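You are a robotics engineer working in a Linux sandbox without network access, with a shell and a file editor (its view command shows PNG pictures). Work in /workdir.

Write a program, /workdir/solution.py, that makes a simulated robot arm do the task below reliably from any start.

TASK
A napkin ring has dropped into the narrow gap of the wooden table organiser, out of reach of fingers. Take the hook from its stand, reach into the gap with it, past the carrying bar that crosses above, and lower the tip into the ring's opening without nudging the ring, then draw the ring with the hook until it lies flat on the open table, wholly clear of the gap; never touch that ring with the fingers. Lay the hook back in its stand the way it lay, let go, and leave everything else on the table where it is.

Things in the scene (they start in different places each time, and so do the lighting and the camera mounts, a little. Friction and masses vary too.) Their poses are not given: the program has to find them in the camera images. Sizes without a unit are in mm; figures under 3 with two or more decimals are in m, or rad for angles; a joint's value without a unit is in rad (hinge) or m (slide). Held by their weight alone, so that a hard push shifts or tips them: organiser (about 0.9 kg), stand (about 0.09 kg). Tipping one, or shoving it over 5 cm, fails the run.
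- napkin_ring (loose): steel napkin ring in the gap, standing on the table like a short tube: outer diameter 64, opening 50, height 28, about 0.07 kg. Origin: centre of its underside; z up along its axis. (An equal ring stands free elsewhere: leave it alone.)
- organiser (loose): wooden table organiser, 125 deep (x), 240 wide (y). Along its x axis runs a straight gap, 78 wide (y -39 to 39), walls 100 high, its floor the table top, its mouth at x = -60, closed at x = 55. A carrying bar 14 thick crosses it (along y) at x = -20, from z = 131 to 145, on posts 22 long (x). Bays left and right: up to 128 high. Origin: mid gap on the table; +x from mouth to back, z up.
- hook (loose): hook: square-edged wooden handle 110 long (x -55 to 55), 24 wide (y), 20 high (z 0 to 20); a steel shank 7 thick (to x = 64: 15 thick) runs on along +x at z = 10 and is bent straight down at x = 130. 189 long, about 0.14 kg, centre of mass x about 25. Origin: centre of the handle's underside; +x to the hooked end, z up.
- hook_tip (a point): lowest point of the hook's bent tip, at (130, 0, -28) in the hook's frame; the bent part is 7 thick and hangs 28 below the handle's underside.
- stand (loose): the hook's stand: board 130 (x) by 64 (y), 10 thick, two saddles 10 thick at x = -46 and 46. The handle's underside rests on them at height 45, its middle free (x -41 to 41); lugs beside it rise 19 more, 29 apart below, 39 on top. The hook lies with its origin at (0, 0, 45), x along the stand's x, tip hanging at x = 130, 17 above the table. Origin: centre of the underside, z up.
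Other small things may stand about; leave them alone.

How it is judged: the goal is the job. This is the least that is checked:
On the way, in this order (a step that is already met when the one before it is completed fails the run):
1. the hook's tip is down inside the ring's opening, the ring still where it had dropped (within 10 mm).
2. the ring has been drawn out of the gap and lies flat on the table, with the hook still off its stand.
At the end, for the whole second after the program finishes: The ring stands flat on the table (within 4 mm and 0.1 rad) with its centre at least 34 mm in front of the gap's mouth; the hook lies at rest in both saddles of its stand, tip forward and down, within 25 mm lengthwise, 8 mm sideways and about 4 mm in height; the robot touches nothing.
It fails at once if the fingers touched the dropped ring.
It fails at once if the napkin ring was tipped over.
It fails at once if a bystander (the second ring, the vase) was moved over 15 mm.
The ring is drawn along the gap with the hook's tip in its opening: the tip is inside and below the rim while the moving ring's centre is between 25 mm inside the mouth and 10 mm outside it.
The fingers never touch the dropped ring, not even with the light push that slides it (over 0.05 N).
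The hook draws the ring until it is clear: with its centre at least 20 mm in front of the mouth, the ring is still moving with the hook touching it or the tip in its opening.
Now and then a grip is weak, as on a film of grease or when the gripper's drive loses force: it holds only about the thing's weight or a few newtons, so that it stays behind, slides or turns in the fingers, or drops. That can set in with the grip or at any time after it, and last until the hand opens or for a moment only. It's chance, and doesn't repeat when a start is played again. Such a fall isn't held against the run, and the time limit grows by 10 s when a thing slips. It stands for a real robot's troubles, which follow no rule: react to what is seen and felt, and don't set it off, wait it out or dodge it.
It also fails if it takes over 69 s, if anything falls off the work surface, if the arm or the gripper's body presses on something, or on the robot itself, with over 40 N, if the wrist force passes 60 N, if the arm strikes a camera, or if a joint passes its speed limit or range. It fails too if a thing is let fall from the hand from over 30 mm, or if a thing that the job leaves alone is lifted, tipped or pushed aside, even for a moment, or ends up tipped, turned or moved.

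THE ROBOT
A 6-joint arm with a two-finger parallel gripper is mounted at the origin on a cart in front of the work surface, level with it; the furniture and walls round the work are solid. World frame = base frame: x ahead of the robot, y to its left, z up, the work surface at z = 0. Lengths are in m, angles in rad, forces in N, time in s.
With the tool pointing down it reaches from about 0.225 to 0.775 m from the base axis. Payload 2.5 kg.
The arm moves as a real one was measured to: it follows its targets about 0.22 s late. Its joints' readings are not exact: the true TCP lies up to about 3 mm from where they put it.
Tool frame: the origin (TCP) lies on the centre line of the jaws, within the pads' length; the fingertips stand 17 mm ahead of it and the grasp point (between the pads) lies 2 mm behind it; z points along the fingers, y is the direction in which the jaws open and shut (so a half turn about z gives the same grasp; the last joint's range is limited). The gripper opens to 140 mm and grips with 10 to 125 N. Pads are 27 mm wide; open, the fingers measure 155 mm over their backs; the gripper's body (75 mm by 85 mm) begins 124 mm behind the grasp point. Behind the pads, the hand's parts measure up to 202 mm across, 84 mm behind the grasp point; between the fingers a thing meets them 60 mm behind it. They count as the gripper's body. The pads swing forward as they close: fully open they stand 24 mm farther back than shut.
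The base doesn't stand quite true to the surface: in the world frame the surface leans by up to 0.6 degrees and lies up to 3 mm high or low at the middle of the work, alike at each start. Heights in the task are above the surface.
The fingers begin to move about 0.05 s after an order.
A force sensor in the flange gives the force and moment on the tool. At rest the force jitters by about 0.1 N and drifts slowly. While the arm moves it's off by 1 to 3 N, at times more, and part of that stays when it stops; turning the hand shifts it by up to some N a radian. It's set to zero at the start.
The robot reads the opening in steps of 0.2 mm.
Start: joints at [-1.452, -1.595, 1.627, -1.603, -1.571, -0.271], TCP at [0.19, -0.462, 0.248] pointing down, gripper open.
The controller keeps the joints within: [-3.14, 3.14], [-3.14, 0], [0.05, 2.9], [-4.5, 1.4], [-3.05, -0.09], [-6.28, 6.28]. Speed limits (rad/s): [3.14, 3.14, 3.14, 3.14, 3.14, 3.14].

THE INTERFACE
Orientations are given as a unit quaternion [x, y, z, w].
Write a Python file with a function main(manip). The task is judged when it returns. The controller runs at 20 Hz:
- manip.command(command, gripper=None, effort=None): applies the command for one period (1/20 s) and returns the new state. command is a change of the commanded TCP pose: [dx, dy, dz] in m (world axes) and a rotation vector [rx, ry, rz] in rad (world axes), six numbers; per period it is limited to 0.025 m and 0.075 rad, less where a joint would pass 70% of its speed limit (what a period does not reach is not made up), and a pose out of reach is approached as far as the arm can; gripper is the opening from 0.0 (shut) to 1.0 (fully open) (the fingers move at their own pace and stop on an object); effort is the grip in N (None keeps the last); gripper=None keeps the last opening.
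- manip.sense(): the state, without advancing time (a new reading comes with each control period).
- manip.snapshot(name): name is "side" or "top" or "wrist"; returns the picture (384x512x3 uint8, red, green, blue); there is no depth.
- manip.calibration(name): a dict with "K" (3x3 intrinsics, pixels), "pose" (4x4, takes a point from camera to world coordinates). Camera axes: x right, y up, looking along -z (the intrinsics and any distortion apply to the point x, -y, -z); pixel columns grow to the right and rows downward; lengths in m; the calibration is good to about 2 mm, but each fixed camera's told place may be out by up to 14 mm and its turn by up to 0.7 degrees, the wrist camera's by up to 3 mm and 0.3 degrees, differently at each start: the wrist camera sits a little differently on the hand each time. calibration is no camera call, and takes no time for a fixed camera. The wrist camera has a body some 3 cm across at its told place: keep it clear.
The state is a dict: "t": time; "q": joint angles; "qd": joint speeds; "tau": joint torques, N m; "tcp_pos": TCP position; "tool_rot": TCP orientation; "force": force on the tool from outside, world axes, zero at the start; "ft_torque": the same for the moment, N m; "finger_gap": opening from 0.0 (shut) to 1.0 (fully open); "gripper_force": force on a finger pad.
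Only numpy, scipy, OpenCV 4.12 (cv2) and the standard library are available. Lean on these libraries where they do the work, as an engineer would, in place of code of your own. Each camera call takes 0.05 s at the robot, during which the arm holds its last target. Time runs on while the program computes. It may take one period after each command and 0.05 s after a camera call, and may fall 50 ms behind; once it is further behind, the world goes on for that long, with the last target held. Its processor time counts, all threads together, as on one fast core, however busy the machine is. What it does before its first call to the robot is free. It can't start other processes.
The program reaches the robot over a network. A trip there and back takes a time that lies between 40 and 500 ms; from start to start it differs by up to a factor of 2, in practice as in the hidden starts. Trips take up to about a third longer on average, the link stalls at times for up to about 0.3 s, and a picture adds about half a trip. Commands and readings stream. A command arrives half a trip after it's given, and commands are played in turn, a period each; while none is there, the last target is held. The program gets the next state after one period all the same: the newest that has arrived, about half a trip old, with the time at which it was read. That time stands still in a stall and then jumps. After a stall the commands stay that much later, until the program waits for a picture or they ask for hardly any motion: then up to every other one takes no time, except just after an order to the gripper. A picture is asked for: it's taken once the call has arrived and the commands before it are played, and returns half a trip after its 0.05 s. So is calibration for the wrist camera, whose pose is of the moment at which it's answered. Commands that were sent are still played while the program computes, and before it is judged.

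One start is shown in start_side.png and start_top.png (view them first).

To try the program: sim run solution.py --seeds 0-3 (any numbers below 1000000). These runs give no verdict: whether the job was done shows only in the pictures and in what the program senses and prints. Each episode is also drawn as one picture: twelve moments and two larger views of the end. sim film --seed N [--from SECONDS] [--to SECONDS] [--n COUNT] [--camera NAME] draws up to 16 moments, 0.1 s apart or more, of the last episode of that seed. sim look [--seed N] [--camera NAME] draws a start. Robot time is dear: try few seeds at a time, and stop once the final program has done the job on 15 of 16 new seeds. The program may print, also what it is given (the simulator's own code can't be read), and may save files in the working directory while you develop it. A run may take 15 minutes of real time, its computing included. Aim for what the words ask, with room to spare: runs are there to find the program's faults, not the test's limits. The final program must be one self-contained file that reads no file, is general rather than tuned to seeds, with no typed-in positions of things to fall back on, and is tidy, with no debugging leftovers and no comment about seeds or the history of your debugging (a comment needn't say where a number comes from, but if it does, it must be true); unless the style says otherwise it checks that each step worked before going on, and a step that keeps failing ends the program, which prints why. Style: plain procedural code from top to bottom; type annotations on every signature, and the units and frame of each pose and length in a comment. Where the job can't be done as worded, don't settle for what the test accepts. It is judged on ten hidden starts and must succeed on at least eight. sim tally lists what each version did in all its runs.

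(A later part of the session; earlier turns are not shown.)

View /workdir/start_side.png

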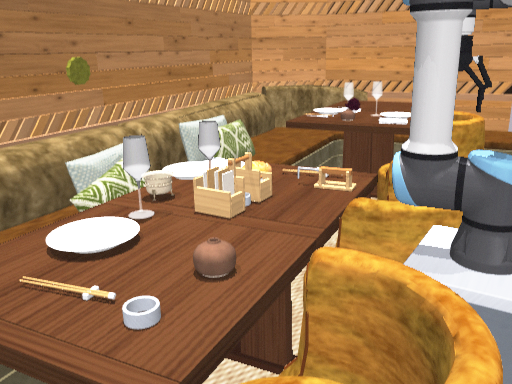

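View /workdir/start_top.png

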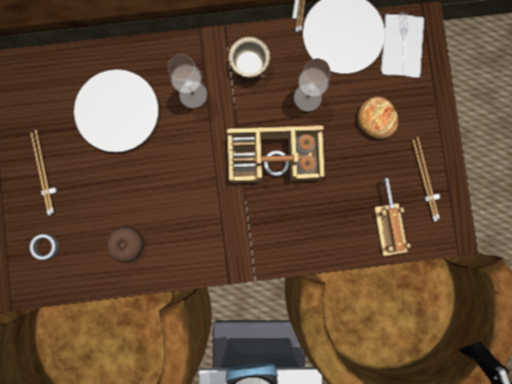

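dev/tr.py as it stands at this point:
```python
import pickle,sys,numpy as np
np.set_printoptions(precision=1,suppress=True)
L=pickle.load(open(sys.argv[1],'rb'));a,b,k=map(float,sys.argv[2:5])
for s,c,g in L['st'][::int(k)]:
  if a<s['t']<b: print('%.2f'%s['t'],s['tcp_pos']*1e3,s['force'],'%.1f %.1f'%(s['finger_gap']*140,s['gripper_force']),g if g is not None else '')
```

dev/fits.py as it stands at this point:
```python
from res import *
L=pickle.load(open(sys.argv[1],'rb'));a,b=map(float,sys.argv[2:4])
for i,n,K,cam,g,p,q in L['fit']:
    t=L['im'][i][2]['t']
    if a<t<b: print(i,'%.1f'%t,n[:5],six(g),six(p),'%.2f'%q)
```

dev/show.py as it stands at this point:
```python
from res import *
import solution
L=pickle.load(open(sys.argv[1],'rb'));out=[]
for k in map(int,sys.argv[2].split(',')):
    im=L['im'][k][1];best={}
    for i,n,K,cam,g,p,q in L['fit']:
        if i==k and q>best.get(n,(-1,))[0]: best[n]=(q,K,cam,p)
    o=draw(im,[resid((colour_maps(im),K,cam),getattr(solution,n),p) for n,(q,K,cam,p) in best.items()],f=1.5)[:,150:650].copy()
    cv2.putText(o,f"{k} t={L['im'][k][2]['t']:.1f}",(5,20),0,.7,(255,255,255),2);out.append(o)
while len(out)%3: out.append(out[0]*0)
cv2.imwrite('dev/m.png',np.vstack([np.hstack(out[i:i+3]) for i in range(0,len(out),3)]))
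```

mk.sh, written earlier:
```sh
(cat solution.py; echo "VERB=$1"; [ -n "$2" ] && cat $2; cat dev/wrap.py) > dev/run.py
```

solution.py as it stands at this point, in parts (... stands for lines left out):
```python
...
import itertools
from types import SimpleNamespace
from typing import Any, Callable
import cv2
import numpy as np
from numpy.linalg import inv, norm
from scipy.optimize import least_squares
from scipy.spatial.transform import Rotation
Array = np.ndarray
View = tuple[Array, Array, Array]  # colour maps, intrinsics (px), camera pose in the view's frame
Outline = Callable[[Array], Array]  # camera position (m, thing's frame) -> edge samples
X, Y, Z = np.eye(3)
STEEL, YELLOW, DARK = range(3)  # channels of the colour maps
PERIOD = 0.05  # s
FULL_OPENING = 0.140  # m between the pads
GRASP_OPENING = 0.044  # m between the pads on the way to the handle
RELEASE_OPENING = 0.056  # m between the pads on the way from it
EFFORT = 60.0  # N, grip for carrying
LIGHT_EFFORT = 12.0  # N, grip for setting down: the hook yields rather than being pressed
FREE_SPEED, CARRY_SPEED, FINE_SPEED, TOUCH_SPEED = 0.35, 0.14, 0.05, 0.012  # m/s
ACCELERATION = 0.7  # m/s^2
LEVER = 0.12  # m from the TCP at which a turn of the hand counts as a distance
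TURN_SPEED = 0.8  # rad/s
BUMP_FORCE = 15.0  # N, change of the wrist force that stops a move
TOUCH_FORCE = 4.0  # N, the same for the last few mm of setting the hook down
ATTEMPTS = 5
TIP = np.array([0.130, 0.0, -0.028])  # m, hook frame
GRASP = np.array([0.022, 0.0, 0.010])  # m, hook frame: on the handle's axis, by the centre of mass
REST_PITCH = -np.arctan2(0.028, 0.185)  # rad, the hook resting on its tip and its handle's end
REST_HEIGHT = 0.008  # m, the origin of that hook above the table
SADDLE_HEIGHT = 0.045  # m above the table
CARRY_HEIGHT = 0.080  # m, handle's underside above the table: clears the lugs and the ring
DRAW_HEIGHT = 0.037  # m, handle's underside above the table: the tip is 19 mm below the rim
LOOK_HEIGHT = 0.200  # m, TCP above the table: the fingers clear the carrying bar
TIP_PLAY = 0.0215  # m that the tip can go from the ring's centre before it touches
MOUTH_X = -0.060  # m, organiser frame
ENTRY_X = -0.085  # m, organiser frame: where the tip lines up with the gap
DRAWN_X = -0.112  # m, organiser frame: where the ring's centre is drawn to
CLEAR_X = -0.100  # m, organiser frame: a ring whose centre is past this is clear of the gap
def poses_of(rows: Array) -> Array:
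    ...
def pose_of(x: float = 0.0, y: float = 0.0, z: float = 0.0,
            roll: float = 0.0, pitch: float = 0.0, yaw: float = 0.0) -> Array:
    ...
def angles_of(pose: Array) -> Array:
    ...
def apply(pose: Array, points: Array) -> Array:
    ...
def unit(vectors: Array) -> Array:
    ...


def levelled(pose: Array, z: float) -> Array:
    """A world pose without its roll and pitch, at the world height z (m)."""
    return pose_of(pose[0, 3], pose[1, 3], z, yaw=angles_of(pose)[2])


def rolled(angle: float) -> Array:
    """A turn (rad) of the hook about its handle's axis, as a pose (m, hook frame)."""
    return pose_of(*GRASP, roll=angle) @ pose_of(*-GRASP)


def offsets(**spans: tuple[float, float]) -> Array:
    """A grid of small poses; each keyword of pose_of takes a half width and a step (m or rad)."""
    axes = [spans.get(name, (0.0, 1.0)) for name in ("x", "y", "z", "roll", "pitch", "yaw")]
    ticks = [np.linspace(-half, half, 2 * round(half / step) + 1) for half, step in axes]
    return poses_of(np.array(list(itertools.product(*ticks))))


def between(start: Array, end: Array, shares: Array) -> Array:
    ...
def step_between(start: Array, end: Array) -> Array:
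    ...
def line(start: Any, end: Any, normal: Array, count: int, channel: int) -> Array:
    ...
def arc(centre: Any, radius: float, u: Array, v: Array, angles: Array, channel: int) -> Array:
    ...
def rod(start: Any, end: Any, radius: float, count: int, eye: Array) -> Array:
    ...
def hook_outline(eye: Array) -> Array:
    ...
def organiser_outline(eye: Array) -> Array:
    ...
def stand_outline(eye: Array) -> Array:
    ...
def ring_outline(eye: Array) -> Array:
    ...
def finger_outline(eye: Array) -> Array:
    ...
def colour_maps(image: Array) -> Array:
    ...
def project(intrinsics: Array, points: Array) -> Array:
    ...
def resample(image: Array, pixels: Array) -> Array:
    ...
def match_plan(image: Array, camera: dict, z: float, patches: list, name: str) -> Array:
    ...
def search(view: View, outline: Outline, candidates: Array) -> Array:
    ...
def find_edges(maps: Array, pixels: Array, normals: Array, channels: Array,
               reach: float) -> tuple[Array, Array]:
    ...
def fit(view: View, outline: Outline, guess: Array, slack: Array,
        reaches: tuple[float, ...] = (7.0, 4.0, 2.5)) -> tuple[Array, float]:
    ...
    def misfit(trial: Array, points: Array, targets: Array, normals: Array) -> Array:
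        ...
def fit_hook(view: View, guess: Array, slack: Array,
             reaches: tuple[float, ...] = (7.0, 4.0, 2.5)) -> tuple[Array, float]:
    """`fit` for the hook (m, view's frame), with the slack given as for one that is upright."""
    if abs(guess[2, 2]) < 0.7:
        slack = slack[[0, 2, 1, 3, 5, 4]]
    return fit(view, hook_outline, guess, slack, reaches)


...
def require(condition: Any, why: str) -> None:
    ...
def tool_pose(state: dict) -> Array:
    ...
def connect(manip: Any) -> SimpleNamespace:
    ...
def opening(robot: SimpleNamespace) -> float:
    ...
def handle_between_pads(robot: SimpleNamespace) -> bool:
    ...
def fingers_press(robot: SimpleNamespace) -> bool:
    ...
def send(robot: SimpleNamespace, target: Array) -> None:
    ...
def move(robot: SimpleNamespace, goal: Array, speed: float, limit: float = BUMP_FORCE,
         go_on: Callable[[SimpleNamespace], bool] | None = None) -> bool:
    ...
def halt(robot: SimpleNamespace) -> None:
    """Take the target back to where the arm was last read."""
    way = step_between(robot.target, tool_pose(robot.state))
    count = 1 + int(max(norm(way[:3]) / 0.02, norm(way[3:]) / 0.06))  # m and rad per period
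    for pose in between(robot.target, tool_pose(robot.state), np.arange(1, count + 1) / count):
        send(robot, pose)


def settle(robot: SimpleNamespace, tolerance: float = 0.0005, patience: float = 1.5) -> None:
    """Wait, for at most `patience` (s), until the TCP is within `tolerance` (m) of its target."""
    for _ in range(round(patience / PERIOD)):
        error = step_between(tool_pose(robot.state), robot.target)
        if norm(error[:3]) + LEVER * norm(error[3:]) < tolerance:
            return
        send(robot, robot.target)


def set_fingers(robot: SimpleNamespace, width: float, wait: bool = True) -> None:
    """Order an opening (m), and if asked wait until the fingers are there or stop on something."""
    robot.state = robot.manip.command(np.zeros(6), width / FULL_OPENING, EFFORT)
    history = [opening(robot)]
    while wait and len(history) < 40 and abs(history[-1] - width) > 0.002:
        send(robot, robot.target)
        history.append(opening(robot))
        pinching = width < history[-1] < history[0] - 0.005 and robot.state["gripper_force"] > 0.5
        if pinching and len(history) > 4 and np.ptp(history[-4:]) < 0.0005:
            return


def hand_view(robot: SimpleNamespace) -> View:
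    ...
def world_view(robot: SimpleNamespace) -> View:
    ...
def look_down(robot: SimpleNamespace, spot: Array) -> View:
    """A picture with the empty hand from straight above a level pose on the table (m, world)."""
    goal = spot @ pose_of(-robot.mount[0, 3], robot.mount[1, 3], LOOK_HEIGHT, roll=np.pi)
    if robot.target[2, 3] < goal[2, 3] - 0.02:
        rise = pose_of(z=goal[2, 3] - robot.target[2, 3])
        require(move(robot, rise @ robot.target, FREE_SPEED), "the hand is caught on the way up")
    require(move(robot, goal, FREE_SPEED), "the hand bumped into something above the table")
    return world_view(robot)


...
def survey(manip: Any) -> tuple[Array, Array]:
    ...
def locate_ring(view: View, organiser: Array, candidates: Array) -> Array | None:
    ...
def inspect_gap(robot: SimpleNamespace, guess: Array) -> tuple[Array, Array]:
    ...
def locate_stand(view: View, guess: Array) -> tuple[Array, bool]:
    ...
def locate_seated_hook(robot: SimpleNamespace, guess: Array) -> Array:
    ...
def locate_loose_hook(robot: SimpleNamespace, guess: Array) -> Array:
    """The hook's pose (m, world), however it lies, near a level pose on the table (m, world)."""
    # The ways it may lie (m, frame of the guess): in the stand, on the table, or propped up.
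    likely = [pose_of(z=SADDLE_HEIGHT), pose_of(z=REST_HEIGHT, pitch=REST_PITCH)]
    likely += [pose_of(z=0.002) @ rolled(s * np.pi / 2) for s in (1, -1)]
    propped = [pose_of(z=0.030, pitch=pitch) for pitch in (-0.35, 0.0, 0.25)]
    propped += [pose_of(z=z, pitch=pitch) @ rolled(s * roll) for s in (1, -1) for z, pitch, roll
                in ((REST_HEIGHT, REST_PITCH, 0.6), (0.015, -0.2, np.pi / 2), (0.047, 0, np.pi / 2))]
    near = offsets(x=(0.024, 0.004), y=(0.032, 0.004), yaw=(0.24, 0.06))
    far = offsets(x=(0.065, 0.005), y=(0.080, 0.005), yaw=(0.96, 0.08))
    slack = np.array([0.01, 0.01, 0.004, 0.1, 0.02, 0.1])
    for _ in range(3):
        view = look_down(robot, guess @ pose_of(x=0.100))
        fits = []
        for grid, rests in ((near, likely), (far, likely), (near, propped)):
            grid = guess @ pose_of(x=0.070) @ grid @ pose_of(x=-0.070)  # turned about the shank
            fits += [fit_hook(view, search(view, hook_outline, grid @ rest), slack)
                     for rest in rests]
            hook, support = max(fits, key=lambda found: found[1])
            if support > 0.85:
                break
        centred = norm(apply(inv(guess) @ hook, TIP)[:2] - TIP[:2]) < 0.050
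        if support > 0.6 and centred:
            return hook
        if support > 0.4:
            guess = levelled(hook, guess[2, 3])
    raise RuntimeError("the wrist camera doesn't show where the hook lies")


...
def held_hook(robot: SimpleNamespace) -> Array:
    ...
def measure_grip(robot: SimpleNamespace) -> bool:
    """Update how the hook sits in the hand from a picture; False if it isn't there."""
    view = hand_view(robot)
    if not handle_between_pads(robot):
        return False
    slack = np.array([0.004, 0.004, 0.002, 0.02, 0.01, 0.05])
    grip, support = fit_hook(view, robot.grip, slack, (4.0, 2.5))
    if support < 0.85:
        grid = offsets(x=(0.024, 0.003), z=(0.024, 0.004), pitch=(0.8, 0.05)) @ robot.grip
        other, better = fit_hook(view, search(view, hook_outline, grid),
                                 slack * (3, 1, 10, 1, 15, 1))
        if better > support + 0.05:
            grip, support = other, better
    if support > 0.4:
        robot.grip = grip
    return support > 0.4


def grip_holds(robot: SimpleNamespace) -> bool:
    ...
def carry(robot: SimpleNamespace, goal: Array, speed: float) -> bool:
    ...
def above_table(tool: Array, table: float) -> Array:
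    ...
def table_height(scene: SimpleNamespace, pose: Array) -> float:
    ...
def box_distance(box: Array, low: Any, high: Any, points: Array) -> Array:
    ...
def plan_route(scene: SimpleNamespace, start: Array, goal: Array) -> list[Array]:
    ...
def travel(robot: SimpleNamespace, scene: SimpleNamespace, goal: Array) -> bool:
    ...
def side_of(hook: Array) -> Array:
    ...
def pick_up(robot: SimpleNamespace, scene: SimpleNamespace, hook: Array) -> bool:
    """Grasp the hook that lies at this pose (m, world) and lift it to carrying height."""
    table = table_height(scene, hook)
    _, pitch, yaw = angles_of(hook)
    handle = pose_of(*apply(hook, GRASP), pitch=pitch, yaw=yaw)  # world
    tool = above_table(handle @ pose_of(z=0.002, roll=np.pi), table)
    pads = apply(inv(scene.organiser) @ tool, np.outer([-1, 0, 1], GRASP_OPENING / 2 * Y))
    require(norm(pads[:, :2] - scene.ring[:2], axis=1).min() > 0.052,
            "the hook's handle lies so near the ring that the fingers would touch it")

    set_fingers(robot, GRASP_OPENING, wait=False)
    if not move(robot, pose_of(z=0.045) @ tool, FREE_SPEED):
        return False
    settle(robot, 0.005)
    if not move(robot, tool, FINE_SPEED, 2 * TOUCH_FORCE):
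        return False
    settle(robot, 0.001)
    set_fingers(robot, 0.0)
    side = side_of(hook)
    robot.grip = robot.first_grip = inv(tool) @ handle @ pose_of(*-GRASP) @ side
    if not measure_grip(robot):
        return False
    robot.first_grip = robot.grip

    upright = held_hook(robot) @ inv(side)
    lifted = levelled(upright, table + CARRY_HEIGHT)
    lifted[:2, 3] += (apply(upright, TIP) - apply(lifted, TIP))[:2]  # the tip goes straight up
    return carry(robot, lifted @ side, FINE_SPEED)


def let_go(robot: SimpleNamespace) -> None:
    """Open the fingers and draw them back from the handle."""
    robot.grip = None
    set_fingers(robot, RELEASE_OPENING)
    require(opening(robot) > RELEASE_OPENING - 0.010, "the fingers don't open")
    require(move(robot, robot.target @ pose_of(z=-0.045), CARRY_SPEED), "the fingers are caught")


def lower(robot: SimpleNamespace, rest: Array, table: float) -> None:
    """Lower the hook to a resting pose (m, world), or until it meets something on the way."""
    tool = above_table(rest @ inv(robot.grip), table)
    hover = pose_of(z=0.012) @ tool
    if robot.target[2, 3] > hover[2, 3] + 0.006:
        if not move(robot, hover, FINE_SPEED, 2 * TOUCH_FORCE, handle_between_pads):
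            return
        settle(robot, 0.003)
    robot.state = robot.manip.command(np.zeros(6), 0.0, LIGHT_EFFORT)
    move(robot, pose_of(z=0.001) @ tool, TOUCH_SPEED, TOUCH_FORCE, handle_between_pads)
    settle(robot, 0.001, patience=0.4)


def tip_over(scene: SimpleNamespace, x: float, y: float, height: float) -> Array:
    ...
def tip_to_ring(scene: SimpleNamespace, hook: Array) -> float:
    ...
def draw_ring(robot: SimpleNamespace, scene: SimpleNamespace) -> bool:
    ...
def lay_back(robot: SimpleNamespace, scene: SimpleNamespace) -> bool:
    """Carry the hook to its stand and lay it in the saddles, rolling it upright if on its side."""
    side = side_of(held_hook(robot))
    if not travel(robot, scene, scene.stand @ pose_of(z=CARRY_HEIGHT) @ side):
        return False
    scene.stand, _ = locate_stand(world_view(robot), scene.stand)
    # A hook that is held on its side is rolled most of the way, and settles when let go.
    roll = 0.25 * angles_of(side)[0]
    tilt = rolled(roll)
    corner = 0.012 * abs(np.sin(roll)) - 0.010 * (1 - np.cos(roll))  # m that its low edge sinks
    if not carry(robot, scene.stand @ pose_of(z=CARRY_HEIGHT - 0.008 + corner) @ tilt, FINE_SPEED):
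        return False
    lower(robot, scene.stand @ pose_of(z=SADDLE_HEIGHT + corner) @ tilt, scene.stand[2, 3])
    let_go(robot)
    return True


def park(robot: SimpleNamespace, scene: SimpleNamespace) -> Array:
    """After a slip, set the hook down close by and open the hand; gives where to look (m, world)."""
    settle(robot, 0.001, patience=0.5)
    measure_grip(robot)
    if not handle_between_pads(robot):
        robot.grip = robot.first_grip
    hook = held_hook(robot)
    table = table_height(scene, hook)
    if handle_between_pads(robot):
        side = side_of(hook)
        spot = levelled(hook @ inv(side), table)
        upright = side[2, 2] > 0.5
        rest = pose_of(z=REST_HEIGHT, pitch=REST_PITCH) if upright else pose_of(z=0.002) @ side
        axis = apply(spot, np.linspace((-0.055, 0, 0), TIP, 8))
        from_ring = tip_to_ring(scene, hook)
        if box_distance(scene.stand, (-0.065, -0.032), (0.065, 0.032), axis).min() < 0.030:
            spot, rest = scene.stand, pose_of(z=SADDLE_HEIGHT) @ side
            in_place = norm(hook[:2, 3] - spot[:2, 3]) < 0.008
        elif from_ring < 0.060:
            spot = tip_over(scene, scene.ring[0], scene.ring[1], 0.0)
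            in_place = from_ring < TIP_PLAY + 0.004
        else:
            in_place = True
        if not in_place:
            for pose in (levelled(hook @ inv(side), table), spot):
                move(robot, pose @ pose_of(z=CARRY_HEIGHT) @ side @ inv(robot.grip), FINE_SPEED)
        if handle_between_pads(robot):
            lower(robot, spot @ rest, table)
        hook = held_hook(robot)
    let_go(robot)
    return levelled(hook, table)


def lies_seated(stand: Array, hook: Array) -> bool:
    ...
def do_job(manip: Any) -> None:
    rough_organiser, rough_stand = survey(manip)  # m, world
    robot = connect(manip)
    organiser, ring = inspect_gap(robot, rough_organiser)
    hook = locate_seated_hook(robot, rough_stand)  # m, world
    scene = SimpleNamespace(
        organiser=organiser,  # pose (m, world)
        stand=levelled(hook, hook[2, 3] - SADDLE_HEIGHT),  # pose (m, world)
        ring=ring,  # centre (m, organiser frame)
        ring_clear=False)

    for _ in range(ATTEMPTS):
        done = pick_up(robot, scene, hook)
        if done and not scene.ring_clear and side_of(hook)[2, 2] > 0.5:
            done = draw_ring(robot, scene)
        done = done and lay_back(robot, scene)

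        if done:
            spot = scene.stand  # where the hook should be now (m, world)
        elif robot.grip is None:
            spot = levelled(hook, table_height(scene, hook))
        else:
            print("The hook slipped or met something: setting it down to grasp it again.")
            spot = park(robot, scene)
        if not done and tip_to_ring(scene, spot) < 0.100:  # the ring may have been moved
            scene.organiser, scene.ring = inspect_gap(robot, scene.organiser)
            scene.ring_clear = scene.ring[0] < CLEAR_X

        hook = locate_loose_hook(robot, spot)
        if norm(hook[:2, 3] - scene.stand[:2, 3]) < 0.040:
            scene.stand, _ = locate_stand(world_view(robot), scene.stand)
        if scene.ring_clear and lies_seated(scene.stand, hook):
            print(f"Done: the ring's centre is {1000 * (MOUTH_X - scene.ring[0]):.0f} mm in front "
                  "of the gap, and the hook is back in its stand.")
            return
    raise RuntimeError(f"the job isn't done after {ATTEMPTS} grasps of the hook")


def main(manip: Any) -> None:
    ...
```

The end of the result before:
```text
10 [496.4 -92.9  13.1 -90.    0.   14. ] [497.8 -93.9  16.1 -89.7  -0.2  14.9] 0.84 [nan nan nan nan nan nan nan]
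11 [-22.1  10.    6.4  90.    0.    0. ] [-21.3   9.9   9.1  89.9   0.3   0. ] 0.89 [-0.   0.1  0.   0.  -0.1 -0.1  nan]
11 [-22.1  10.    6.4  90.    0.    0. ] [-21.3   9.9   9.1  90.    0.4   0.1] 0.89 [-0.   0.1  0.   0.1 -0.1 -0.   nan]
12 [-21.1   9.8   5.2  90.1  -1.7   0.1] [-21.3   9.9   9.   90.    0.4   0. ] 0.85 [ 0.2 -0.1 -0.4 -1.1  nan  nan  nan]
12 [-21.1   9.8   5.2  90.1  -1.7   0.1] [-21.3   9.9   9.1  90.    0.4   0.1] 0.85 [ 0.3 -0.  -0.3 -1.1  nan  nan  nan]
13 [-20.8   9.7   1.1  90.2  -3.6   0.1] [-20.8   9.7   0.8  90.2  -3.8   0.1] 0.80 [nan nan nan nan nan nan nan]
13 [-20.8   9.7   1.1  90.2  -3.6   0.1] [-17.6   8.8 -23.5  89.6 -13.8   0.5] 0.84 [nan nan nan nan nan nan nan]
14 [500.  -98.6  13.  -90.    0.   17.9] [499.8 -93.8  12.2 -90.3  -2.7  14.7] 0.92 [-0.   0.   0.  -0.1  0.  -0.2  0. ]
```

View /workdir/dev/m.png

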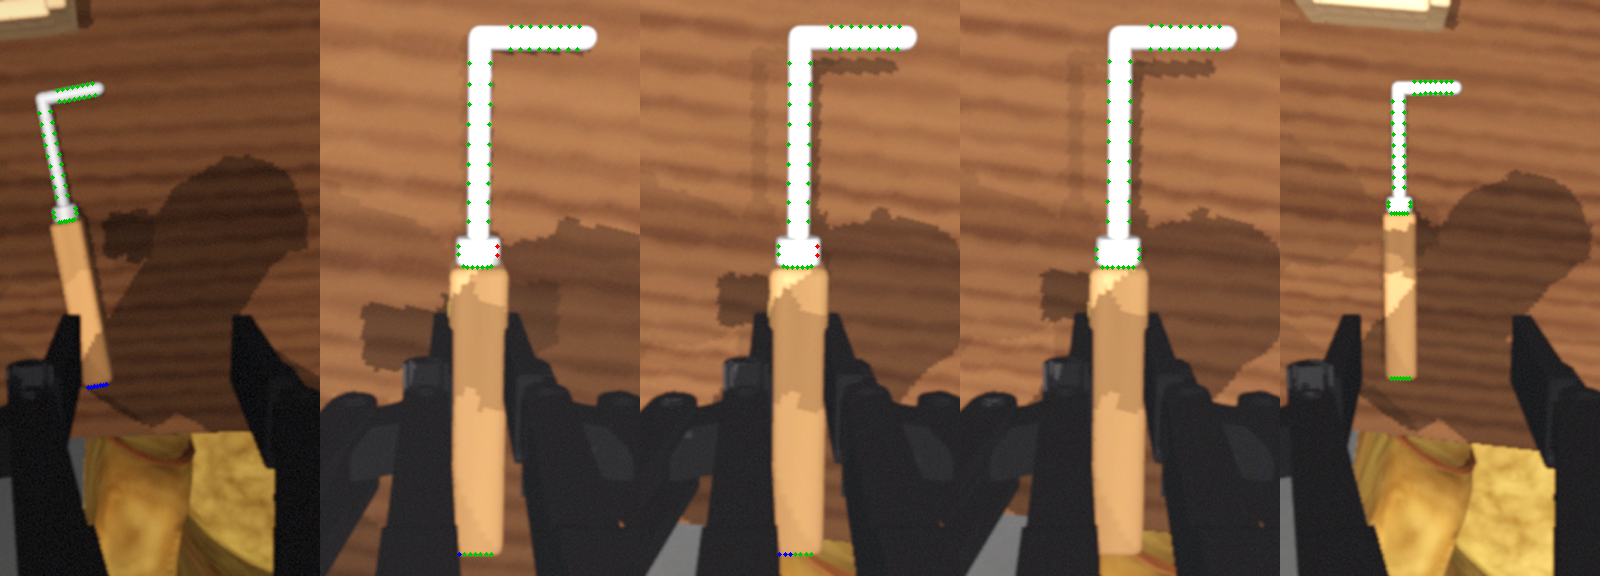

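```bash
cd /workdir; sed -i 's/better > support + 0.05/better > support + 0.08/' solution.py; sh dev/mk.sh 0 dev/f.py; sim run dev/run.py --seeds 8
```

```text
seed 8: stopped at 41.74 s: the force at the wrist passed 60 N (41.74 s, 1.6 s of it while the program computed)
  peaks (forces smoothed over 0.04 s; joint_speed as a share of its limit): {'wrist_N': 60.01, 'joint_speed': 0.43}
  printed:
      0.8 connect [  75.8   -8.9 -204.9  167.    -0.    89.9]
      4.0 inspect_gap [700.5  59.9   0.4   0.    0.   10.3] [-8.4  0.9  0. ]
     10.1 pick_up True
    left on side 15.7583
     15.8 draw_ring False
    The hook slipped or met something: setting it down to grasp it again.
     16.9 park [ 501.  -116.6    1.1    0.     0.     4.9]
     18.9 locate_loose_hook [498.1 -97.   15.9 -89.2  -0.2  12.7]
     23.8 pick_up True
     27.2 locate_stand [ 519.2 -325.1    1.6    0.     0.    -3. ] True
     33.0 lay_back True
     37.1 locate_loose_hook [ 519.4 -328.7   46.2   -0.5   -0.4   -2. ]
     38.7 locate_stand [ 518.8 -326.     1.6    0.     0.    -2.1] True
    dev/log_16038195.pk
seed 8 drawn, picture: /workdir/pics/film_16_8.png
1 run
```

```bash
cd /workdir; python3 dev/tr.py dev/log_16038195.pk 40.6 42 1; python3 dev/fits.py dev/log_16038195.pk 24 42; sim film --seed 8 --from 28 --to 41.7 --n 16 --camera side
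```

```text
40.62 [ 528.1 -311.4   97.5] [ 8.  -0.2  0.2] 44.0 0.0 
40.67 [ 528.1 -311.4   97.5] [ 8.1 -0.2  0.3] 44.0 0.0 
40.73 [ 528.1 -311.4   97.5] [ 8.3 -0.4  0.3] 44.0 0.0 
40.77 [ 528.1 -311.4   97.5] [ 8.2 -0.4  0.5] 44.0 0.0 
40.83 [ 528.1 -311.4   97.5] [ 8.2 -0.3  0.2] 44.0 0.0 
40.88 [ 528.1 -311.4   97.5] [ 8.2 -0.   0.1] 44.0 0.0 
40.92 [ 528.1 -311.4   97.5] [ 8.3 -0.   0.5] 44.0 0.0 
40.98 [ 528.1 -311.4   97.5] [ 8.  -0.2  0.2] 44.0 0.0 
41.02 [ 528.1 -311.4   97.5] [ 8.3 -0.1  0.3] 44.0 0.0 
41.08 [ 528.1 -311.4   97.5] [8.1 0.  0.4] 44.0 0.0 
41.12 [ 528.1 -311.4   97.5] [ 8.3 -0.1  0.2] 44.0 0.0 
41.17 [ 528.1 -311.4   97.4] [ 8.1 -0.1  0.5] 44.0 0.0 
41.23 [ 528.2 -311.5   97.1] [8.3 0.  0.3] 44.0 0.0 
41.27 [ 528.2 -311.5   96.2] [ 8.  -0.2 -0.2] 44.0 0.0 
41.33 [ 528.2 -311.5   94.9] [ 7.8 -0.1  0.4] 44.0 0.0 
41.38 [ 528.2 -311.5   93.1] [7.4 0.2 0.1] 44.0 0.0 
41.42 [ 528.2 -311.5   91.1] [ 7.2  0.1 -0.1] 44.0 0.0 
41.48 [ 528.2 -311.5   89. ] [8.4 0.1 0.6] 44.0 0.0 
41.52 [ 528.1 -311.4   86.6] [8.1 0.6 0.3] 44.0 0.0 
41.58 [ 528.1 -311.5   84.3] [7.8 0.  0.6] 44.0 0.0 
41.62 [ 528.2 -311.7   82.1] [ 1.8  2.3 26.7] 44.0 13.5 
41.67 [ 528.8 -312.7   81.5] [-1.8  5.3 45.8] 44.0 22.6 
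13 24.8 hook_ [-21.2   9.8   9.5  90.    1.    0.2] [-21.2  10.    9.6  90.1   0.9   0.1] 0.83
13 24.8 hook_ [-21.6   9.8   4.4  90.   -1.8   0.2] [-21.    9.9   5.4  90.   -1.4   0.2] 0.87
14 25.7 hook_ [-21.2  10.    9.6  90.1   0.9   0.1] [-21.2  10.    9.5  90.3   0.7   0.1] 0.83
14 25.7 hook_ [-21.6  10.    0.6  90.1  -2.    0.1] [-19.3   9.2 -11.8  89.7  -9.2   0.5] 0.85
15 26.7 hook_ [-21.2  10.    9.5  90.3   0.7   0.1] [-21.2  10.    9.5  90.2   0.8   0.1] 0.84
15 26.7 hook_ [-19.   10.   -0.6  90.3  -5.    0.1] [-20.9   9.7   3.8  90.1  -2.1   0.2] 0.86
16 27.2 stand [ 521.6 -325.1    1.6    0.     0.    -3.2] [ 519.2 -325.1    1.6    0.     0.    -3. ] 0.83
17 30.3 hook_ [-21.2  10.    9.5  90.2   0.8   0.1] [-21.2   9.9   9.8  90.4   1.    0.1] 0.84
17 30.3 hook_ [-21.2  10.   13.5  90.2   0.8   0.1] [-21.2   9.9   9.8  90.4   1.    0.1] 0.84
18 37.0 hook_ [ 519.  -329.1   46.6    0.     0.    -3. ] [ 519.4 -328.7   46.2   -0.5   -0.4   -2. ] 0.94
18 37.0 hook_ [ 518.9 -333.3    9.6   -0.    -8.6    0.5] [ 521.5 -330.6   29.9   -2.9   -8.6   -1.3] 0.79
18 37.0 hook_ [ 515.5 -318.9   13.6   90.     0.    -3. ] [ 519.  -321.1   20.6   88.1   -9.5   -1.3] 0.57
18 37.0 hook_ [ 514.5 -338.9   13.6  -90.     0.    -3. ] [ 518.4 -341.1   20.7  -90.    -9.2   -1.4] 0.56
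19 38.7 stand [ 519.2 -325.1    1.6    0.     0.    -3. ] [ 518.8 -326.     1.6    0.     0.    -2.1] 0.90
picture: /workdir/pics/part_0_8.png
```

```bash
cd /workdir; python3 dev/show.py dev/log_16038195.pk 17,18,19; python3 dev/tr.py dev/log_16038195.pk 27 41 7
```

View /workdir/pics/part_0_8.png

View /workdir/dev/m.png

```text
27.39 [ 539.8 -325.9  100.6] [ 7.8  0.7 -1.5] 17.2 59.8 
27.73 [ 539.8 -326.6   99.7] [ 7.5  0.  -2.2] 17.2 59.8 
28.08 [ 539.8 -327.6   98.4] [ 7.5 -0.4 -2.7] 17.2 59.8 
28.43 [ 539.8 -328.7   97.3] [ 7.8 -0.5 -4. ] 17.2 59.8 
28.78 [ 539.8 -329.7   96.1] [ 6.9 -0.4 -4.4] 17.2 59.8 
29.13 [ 539.9 -330.8   94.9] [ 7.4  0.  -5.3] 17.2 59.8 
29.48 [ 539.9 -331.9   93.8] [ 7.7 -0.1 -6.6] 17.2 59.8 
29.83 [ 539.9 -333.    92.6] [ 7.7  0.1 -7.2] 17.2 59.8 
30.36 [ 540.  -334.6   90.6] [ 7.9  1.1 -8.7] 17.2 59.9 
30.71 [ 540.1 -334.7   84.4] [ 8.3  1.5 -8.7] 17.2 59.9 
31.06 [ 540.  -334.8   76.5] [ 8.   1.3 -8.7] 17.2 59.9 
31.41 [ 540.  -334.9   73.7] [ 7.9  0.7 -8.4] 17.2 59.9 
31.76 [ 540.  -334.9   69.7] [ 8.4  1.5 -8.1] 17.2 59.8 
32.11 [ 540.  -334.8   65.8] [ 7.6  1.3 -8.8] 17.2 59.8 
32.46 [ 540.1 -334.8   65.1] [ 7.8  1.2 -7.2] 56.0 0.0 
32.81 [ 540. -344.   69.] [ 7.9  0.9 -7.7] 56.0 0.0 
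33.16 [ 539.6 -373.    81.2] [ 8.7  1.1 -7.6] 56.0 0.0 
33.51 [ 536.2 -372.7  113.8] [ 8.1  1.  -8.1] 56.0 0.0 
33.86 [ 528.4 -362.4  176.7] [ 8.6  1.2 -6.9] 56.0 0.0 
34.21 [ 526.9 -357.6  194.8] [ 7.5  0.3 -7.1] 56.0 0.0 
34.56 [ 527.1 -347.   195.8] [ 7.9 -0.2 -5.2] 56.0 0.0 
34.91 [ 527.7 -336.7  195.3] [ 7.7 -1.3 -4. ] 56.0 0.0 
35.26 [ 528.7 -327.1  194.9] [ 7.5 -0.8 -1.2] 56.0 0.0 
35.61 [ 529.7 -318.3  195.2] [ 7.8  0.3 -0.7] 56.0 0.0 
35.96 [ 529.8 -317.2  195.8] [ 8.  -0.1  0. ] 56.0 0.0 
36.31 [ 529.8 -317.2  195.8] [ 7.8  0.1 -0.1] 56.0 0.0 
36.66 [ 529.8 -317.2  195.8] [ 7.8 -0.2  0.2] 56.0 0.0 
37.21 [ 529.8 -317.2  195.8] [7.8 0.  0. ] 56.0 0.0 
37.56 [ 529.8 -317.2  195.8] [ 7.9 -0.   0.1] 56.0 0.0 
37.91 [ 529.8 -317.2  195.8] [ 7.9 -0.   0.2] 56.0 0.0 
38.26 [ 529.8 -317.2  195.8] [ 7.6 -0.1 -0.1] 56.0 0.0 
38.61 [ 529.8 -317.2  195.8] [ 7.7 -0.1  0.1] 56.0 0.0 
39.08 [ 529.8 -317.1  192. ] [8.2 0.2 1.4] 44.0 0.0 
39.42 [ 529.4 -314.6  143. ] [ 8.3 -0.3 -0.8] 44.0 0.0 
39.77 [ 528.2 -311.7  101.9] [8.  0.4 0.1] 44.0 0.0 
40.12 [ 528.1 -311.4   97.7] [ 8.2 -0.1  0.2] 44.0 0.0 
40.48 [ 528.1 -311.4   97.5] [8.2 0.1 0.5] 44.0 0.0 
40.83 [ 528.1 -311.4   97.5] [ 8.2 -0.3  0.2] 44.0 0.0
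```

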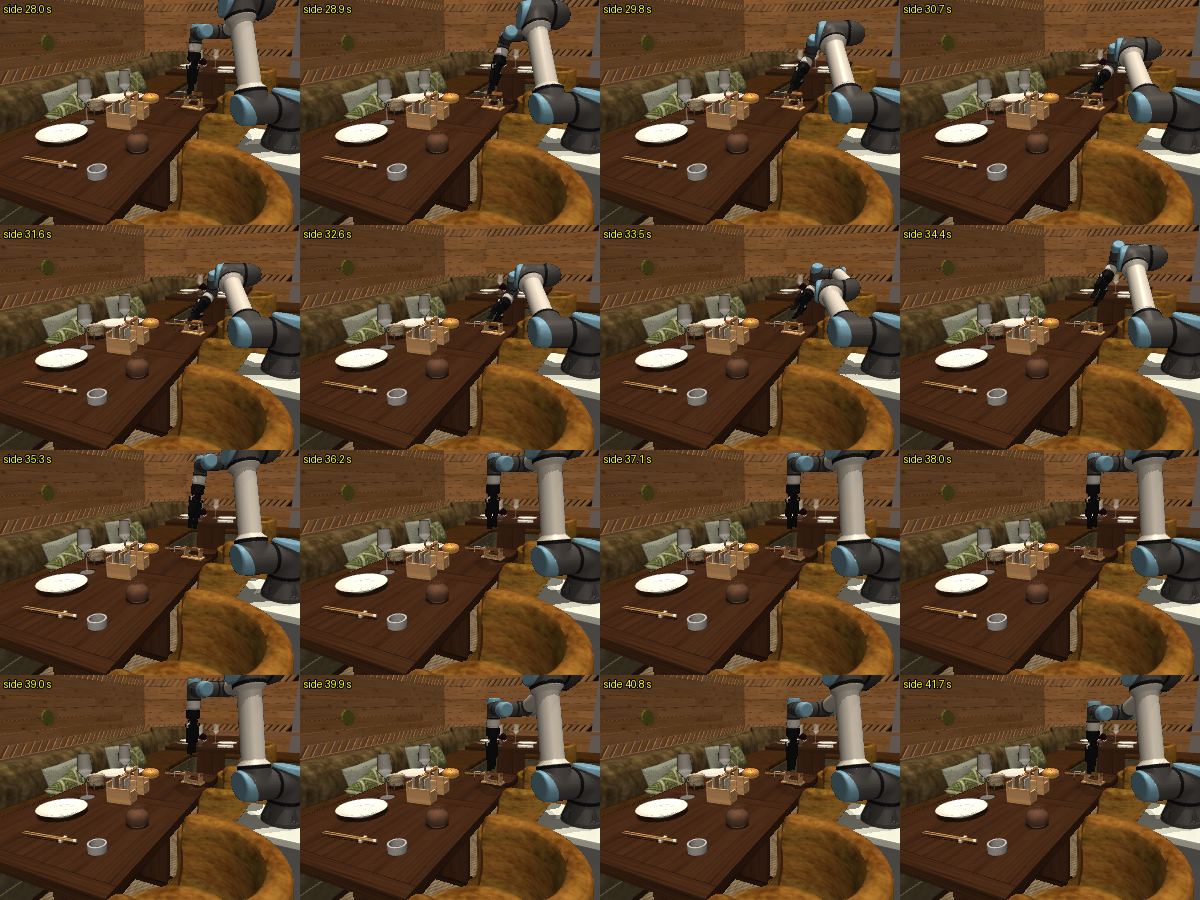

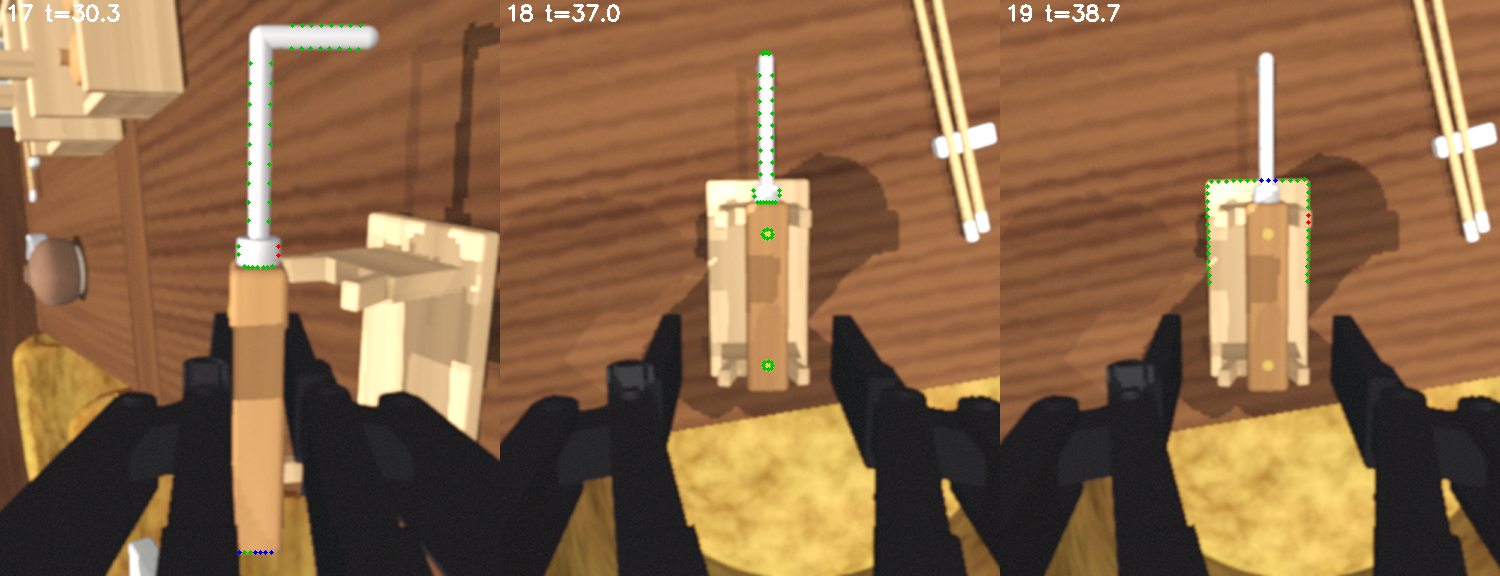

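```bash
cd /workdir; python3 -c "
import pickle,numpy as np
np.set_printoptions(precision=2,suppress=True)
L=pickle.load(open('dev/log_16038195.pk','rb'))
for s,c,g in L['st'][::3]:
  if 29<s['t']<35: print('%.2f'%s['t'],s['q'],s['qd'],c*100)"
```

```text
29.08 [-0.96 -0.89  1.1  -1.25 -1.2  -1.01] [-0.09  0.28 -0.34  0.47  0.17 -0.22] [ 0.   -0.01 -0.02  2.06 -0.11  0.01]
29.23 [-0.97 -0.84  1.05 -1.18 -1.18 -1.05] [-0.09  0.29 -0.35  0.48  0.16 -0.23] [ 0.   -0.01 -0.02  2.06 -0.11  0.01]
29.38 [-0.98 -0.8   1.   -1.1  -1.16 -1.08] [-0.08  0.3  -0.37  0.49  0.15 -0.23] [ 0.   -0.01 -0.02  2.06 -0.11  0.01]
29.53 [-0.99 -0.75  0.94 -1.03 -1.14 -1.12] [-0.07  0.31 -0.38  0.5   0.13 -0.24] [ 0.   -0.01 -0.02  2.06 -0.11  0.01]
29.68 [-1.   -0.71  0.88 -0.95 -1.12 -1.15] [-0.07  0.33 -0.4   0.52  0.12 -0.24] [ 0.   -0.01 -0.02  2.06 -0.11  0.01]
29.83 [-1.01 -0.66  0.82 -0.87 -1.1  -1.19] [-0.06  0.34 -0.42  0.53  0.11 -0.24] [ 0.   -0.01 -0.02  2.06 -0.11  0.01]
29.98 [-1.02 -0.6   0.75 -0.79 -1.08 -1.23] [-0.05  0.36 -0.45  0.55  0.1  -0.25] [ 0.   -0.01 -0.02  2.06 -0.11  0.01]
30.13 [-1.03 -0.55  0.69 -0.71 -1.07 -1.26] [-0.05  0.38 -0.48  0.56  0.09 -0.25] [ 0.   -0.01 -0.01  1.03 -0.06  0.  ]
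30.46 [-1.04 -0.46  0.58 -0.59 -1.05 -1.32] [-0.01  0.08 -0.1   0.12  0.02 -0.05] [ 0.   -0.   -0.25 -0.04  0.03  0.06]
30.61 [-1.04 -0.46  0.57 -0.58 -1.05 -1.32] [ 0.    0.04  0.   -0.02 -0.   -0.01] [ 0.   -0.   -0.25 -0.04  0.03  0.06]
30.76 [-1.04 -0.45  0.57 -0.59 -1.05 -1.32] [ 0.    0.04  0.04 -0.07 -0.01  0.  ] [0. 0. 0. 0. 0. 0.]
30.91 [-1.04 -0.45  0.58 -0.6  -1.05 -1.32] [ 0.    0.01  0.02 -0.03 -0.    0.  ] [0. 0. 0. 0. 0. 0.]
31.06 [-1.04 -0.44  0.58 -0.6  -1.05 -1.32] [ 0.    0.    0.   -0.01 -0.    0.  ] [ 0.    0.   -0.06  0.    0.    0.  ]
31.21 [-1.04 -0.44  0.58 -0.6  -1.05 -1.32] [ 0.    0.01  0.01 -0.02 -0.   -0.  ] [ 0.    0.   -0.06  0.    0.    0.  ]
31.36 [-1.04 -0.44  0.58 -0.6  -1.05 -1.32] [ 0.    0.01  0.01 -0.02 -0.    0.  ] [ 0.    0.   -0.06  0.    0.    0.  ]
31.51 [-1.04 -0.44  0.59 -0.61 -1.05 -1.32] [-0.    0.01  0.02 -0.02 -0.    0.  ] [ 0.    0.   -0.06  0.    0.    0.  ]
31.66 [-1.04 -0.44  0.59 -0.61 -1.05 -1.32] [-0.    0.01  0.01 -0.02 -0.   -0.  ] [ 0.    0.   -0.06  0.    0.    0.  ]
31.81 [-1.04 -0.44  0.59 -0.61 -1.05 -1.32] [-0.    0.01  0.02 -0.02  0.    0.01] [ 0.    0.   -0.06  0.    0.    0.  ]
31.96 [-1.04 -0.44  0.59 -0.62 -1.05 -1.32] [ 0.    0.01  0.01 -0.02 -0.   -0.  ] [0. 0. 0. 0. 0. 0.]
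32.11 [-1.04 -0.44  0.59 -0.62 -1.05 -1.32] [-0.    0.01  0.01 -0.01  0.   -0.01] [0. 0. 0. 0. 0. 0.]
32.26 [-1.04 -0.44  0.6  -0.62 -1.05 -1.32] [ 0. -0.  0. -0.  0.  0.] [0. 0. 0. 0. 0. 0.]
32.41 [-1.04 -0.44  0.6  -0.62 -1.05 -1.32] [ 0.  0.  0. -0. -0. -0.] [0. 0. 0. 0. 0. 0.]
32.56 [-1.04 -0.44  0.59 -0.62 -1.05 -1.32] [-0.    0.01 -0.03  0.01 -0.   -0.  ] [-0.01 -0.36  0.15  0.    0.    0.  ]
32.71 [-1.04 -0.43  0.57 -0.61 -1.06 -1.32] [-0.03  0.13 -0.31  0.19 -0.03 -0.01] [-0.02 -0.59  0.25  0.    0.    0.  ]
32.86 [-1.05 -0.39  0.49 -0.56 -1.06 -1.33] [-0.06  0.36 -0.83  0.48 -0.05 -0.03] [-0.01 -0.36  0.15  0.    0.    0.  ]
33.01 [-1.06 -0.32  0.33 -0.47 -1.07 -1.33] [-0.05  0.51 -1.13  0.63 -0.05 -0.03] [0.   0.   0.15 0.   0.   0.  ]
33.16 [-1.06 -0.26  0.18 -0.39 -1.08 -1.34] [-0.02  0.36 -0.82  0.46 -0.02 -0.01] [0.   0.   0.59 0.   0.   0.  ]
33.31 [-1.06 -0.22  0.1  -0.33 -1.08 -1.34] [-0.01  0.08 -0.36  0.28 -0.   -0.  ] [0.   0.   1.03 0.   0.   0.  ]
33.46 [-1.07 -0.23  0.06 -0.29 -1.08 -1.34] [-0.01 -0.14 -0.11  0.23  0.    0.  ] [0.   0.   1.18 0.   0.   0.  ]
33.61 [-1.07 -0.26  0.05 -0.26 -1.08 -1.34] [-0.01 -0.25 -0.03  0.25  0.01  0.  ] [0.   0.   0.73 0.   0.   0.  ]
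33.76 [-1.07 -0.29  0.05 -0.22 -1.07 -1.34] [-0.01 -0.22 -0.01  0.2   0.01  0.  ] [0.   0.   0.29 0.   0.   0.  ]
33.91 [-1.07 -0.32  0.05 -0.2  -1.07 -1.33] [-0.01 -0.13  0.01  0.11  0.01  0.  ] [ 0.01  0.09  0.   -2.6   0.1  -0.03]
34.06 [-1.07 -0.37  0.13 -0.24 -1.08 -1.33] [ 0.03 -0.65  1.06 -0.72 -0.04  0.16] [ 0.01  0.14  0.   -3.9   0.16 -0.04]
34.21 [-1.06 -0.5   0.32 -0.39 -1.09 -1.29] [ 0.08 -0.89  1.35 -1.15 -0.11  0.35] [ 0.01  0.14  0.   -3.9   0.16 -0.04]
34.36 [-1.05 -0.63  0.51 -0.56 -1.11 -1.23] [ 0.11 -0.82  1.17 -1.15 -0.16  0.42] [ 0.01  0.14  0.   -3.9   0.16 -0.04]
34.51 [-1.03 -0.74  0.67 -0.73 -1.13 -1.16] [ 0.14 -0.73  0.98 -1.08 -0.2   0.43] [ 0.01  0.14  0.   -3.9   0.16 -0.04]
34.67 [-1.01 -0.85  0.81 -0.89 -1.17 -1.09] [ 0.16 -0.65  0.85 -1.01 -0.25  0.43] [ 0.01  0.14  0.   -3.9   0.16 -0.04]
34.81 [-0.98 -0.94  0.93 -1.03 -1.21 -1.03] [ 0.19 -0.6   0.77 -0.96 -0.3   0.42] [ 0.01  0.14  0.   -3.9   0.16 -0.04]
34.96 [-0.95 -1.02  1.04 -1.17 -1.26 -0.97] [ 0.22 -0.54  0.71 -0.91 -0.35  0.42] [ 0.01  0.14  0.   -3.9   0.16 -0.04]
```

```bash
cd /workdir; cat dev/edh.py - > dev/ed6.py <<'E'
swap("def settle(","def set_fingers",'''def pause(robot: SimpleNamespace, duration: float) -> None:
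    """Hold the target for a time (s)."""
    for _ in range(round(duration / PERIOD)):
        send(robot, robot.target)


def settle(robot: SimpleNamespace, tolerance: float = 0.0005) -> bool:
    """Wait until the TCP is within `tolerance` (m) of its target; False if it rests elsewhere.

    The controller cuts short what is out of reach, so the place of rest is then its true target.
    """
    for _ in range(40):
        error = step_between(tool_pose(robot.state), robot.target)
        if norm(error[:3]) + LEVER * norm(error[3:]) < tolerance:
            return True
        pause(robot, PERIOD)
    robot.target = tool_pose(robot.state)
    return False


''')
rep("    settle(robot, 0.001, patience=0.4)\n","    pause(robot, 0.3)\n")
rep("    settle(robot, 0.001, patience=0.5)\n","    pause(robot, 0.4)\n")
rep("        send(robot, robot.target)\n        history","        pause(robot, PERIOD)\n        history")
rep('''        rise = pose_of(z=goal[2, 3] - robot.target[2, 3])
        require(move(robot, rise @ robot.target, FREE_SPEED), "the hand is caught on the way up")''','''        raised = levelled(robot.target, goal[2, 3]) @ pose_of(roll=np.pi)
        require(move(robot, raised, FREE_SPEED), "the hand is caught on the way up")''')
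rep('''    if not move(robot, pose_of(z=0.045) @ tool, FREE_SPEED):
        return False
    settle(robot, 0.005)
    if not move(robot, tool, FINE_SPEED, 2 * TOUCH_FORCE):
        return False
    settle(robot, 0.001)
''','''    if not (move(robot, pose_of(z=0.045) @ tool, FREE_SPEED) and settle(robot, 0.005)
            and move(robot, tool, FINE_SPEED, 2 * TOUCH_FORCE) and settle(robot, 0.001)):
        return False
''')
rep('''    tool = above_table(handle @ pose_of(z=0.002, roll=np.pi), table)
''','''    # A hook on its side will be rolled upright; leaning back keeps the wrist in reach for that.
    lean = 0.0 if is_upright(hook) else -0.25  # rad
    tool = above_table(handle @ pose_of(z=0.002, roll=np.pi, pitch=lean), table)
''')
rep('''def rolled(''','''def is_upright(hook: Array) -> bool:
    """Whether a hook (pose in the world or the tool frame) isn't rolled onto its side."""
    return bool(abs(hook[2, 2]) > abs(hook[2, 1]))


def rolled(''')
rep("    if abs(guess[2, 2]) < 0.7:","    if not is_upright(guess):")
rep("side_of(hook)[2, 2] > 0.5:","is_upright(hook):")
rep('''        upright = side[2, 2] > 0.5
        rest = pose_of(z=REST_HEIGHT, pitch=REST_PITCH) if upright else pose_of(z=0.002) @ side''','''        rest = table_rest(side)''')
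rep('''    likely = [pose_of(z=SADDLE_HEIGHT), pose_of(z=REST_HEIGHT, pitch=REST_PITCH)]
    likely += [pose_of(z=0.002) @ rolled(s * np.pi / 2) for s in (1, -1)]''','''    likely = [pose_of(z=SADDLE_HEIGHT)] + [table_rest(rolled(s * np.pi / 2)) for s in (0, 1, -1)]''')
rep('''def offsets(''','''def table_rest(side: Array) -> Array:
    """Pose (m, level frame on the table) of a hook that rests upright or `rolled` onto a side."""
    return pose_of(z=REST_HEIGHT, pitch=REST_PITCH) if is_upright(side) else pose_of(z=0.002) @ side


def offsets(''')
rep("pose_of(z=-0.045), CARRY_SPEED)","pose_of(z=-0.030), CARRY_SPEED)")
rep('''    if not carry(robot, scene.stand @ pose_of(z=CARRY_HEIGHT - 0.008 + corner) @ tilt, FINE_SPEED):
        return False
''','''    above = scene.stand @ pose_of(z=CARRY_HEIGHT - 0.008 + corner) @ tilt
    if not (carry(robot, above, CARRY_SPEED) and settle(robot, 0.003)):
        return False
''')
open('solution.py','w').write(s)
E
python3 dev/ed6.py; sh dev/mk.sh 0 dev/f.py; sim run dev/run.py --seeds 8; (cat dev/side.py; echo SGN=-1) > dev/f.py; sh dev/mk.sh 0 dev/f.py; sim run dev/run.py --seeds 8
```

```text
seed 8: ran (69.79 s, 2.24 s of it while the program computed)
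  peaks (forces smoothed over 0.04 s; joint_speed as a share of its limit): {'wrist_N': 6.63, 'joint_speed': 0.35}
  printed:
      0.7 connect [  75.7   -8.9 -204.9  167.    -0.    89.9]
      3.9 inspect_gap [700.5  59.9   0.4   0.    0.   10.3] [-8.3  0.9  0. ]
     10.1 pick_up True
    left on side 15.7833
     15.8 draw_ring False
    The hook slipped or met something: setting it down to grasp it again.
     17.1 park [ 501.  -116.6    1.1    0.     0.     4.9]
     19.2 locate_loose_hook [498.1 -93.1  16.  -89.2  -0.2  15.6]
     24.1 pick_up True
     27.5 locate_stand [ 518.8 -325.2    1.5    0.     0.    -3.5] True
     32.1 lay_back True
     34.9 locate_loose_hook [ 518.9 -326.1   46.3    0.7   -0.5   -5.2]
     35.0 locate_stand [ 518.9 -325.3    1.5    0.     0.    -3.5] True
     38.4 move False [ 8.   0.2 -1.5] gap 23.2 F 19 [ -21.6   -0.1   12.8 -180.    -0.4    0.1]
     39.0 grip_holds False [ 7.5 -0.1 -1.4] gap 21.1 F 65 [-20.9   0.   16.8 179.9   2.4   0.1]
     39.0 pick_up False
    The hook slipped or met something: setting it down to grasp it again.
     42.3 park [ 518.9 -325.3    1.5    0.     0.    -3.5]
     43.9 locate_loose_hook [ 518.6 -325.5   46.6    0.5   -0.4   -3.5]
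     44.0 locate_stand [ 519.  -325.5    1.5    0.     0.    -3.6] True
     47.8 pick_up True
     59.2 draw_ring True
     63.6 locate_stand [ 519.5 -325.8    1.5    0.     0.    -3.3] True
     66.7 lay_back True
     68.3 locate_loose_hook [ 519.1 -325.9   46.5    0.4   -0.5   -3.4]
     68.4 locate_stand [ 519.1 -325.7    1.5    0.     0.    -3.6] True
     68.4 lies_seated True [-0.  -0.2 45.   0.4 -0.5  0.2] stand [ 519.1 -325.7    1.5    0.     0.    -3.6]
    Done: the ring's centre is 51 mm in front of the gap, and the hook is back in its stand.
    dev/log_16191480.pk
seed 8 drawn, picture: /workdir/pics/film_17_8.png
1 run
seed 8: ran (59.44 s, 1.45 s of it while the program computed)
  peaks (forces smoothed over 0.04 s; joint_speed as a share of its limit): {'wrist_N': 6.1, 'joint_speed': 0.48}
  printed:
      0.7 connect [  75.7   -8.9 -204.9  167.    -0.    89.9]
      3.9 inspect_gap [700.5  59.9   0.4   0.    0.   10.3] [-8.3  0.9  0. ]
     10.1 pick_up True
    left on side 15.675
     15.7 draw_ring False
    The hook slipped or met something: setting it down to grasp it again.
     17.0 park [ 501.  -116.6    1.1    0.     0.     4.9]
     18.5 locate_loose_hook [ 498.9 -139.8   14.4   89.3   -0.5   -0.6]
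     23.4 pick_up True
     26.0 locate_stand [ 518.9 -325.5    1.5    0.     0.    -3.3] True
     30.6 lay_back True
     33.5 locate_loose_hook [ 518.1 -322.    46.5    0.4   -0.4   -2.5]
     33.6 locate_stand [ 518.9 -324.4    1.5    0.     0.    -2.5] True
     37.4 pick_up True
     48.9 draw_ring True
     53.3 locate_stand [ 519.3 -324.7    1.5    0.     0.    -2.4] True
     56.3 lay_back True
     57.9 locate_loose_hook [ 518.9 -324.9   46.5   -0.1   -0.6   -2.4]
     58.1 locate_stand [ 519.  -324.5    1.5    0.     0.    -2.7] True
     58.1 lies_seated True [-0.  -0.4 44.9 -0.1 -0.6  0.3] stand [ 519.  -324.5    1.5    0.     0.    -2.7]
    Done: the ring's centre is 51 mm in front of the gap, and the hook is back in its stand.
    dev/log_16263835.pk
seed 8 drawn, picture: /workdir/pics/film_18_8.png
1 run
```

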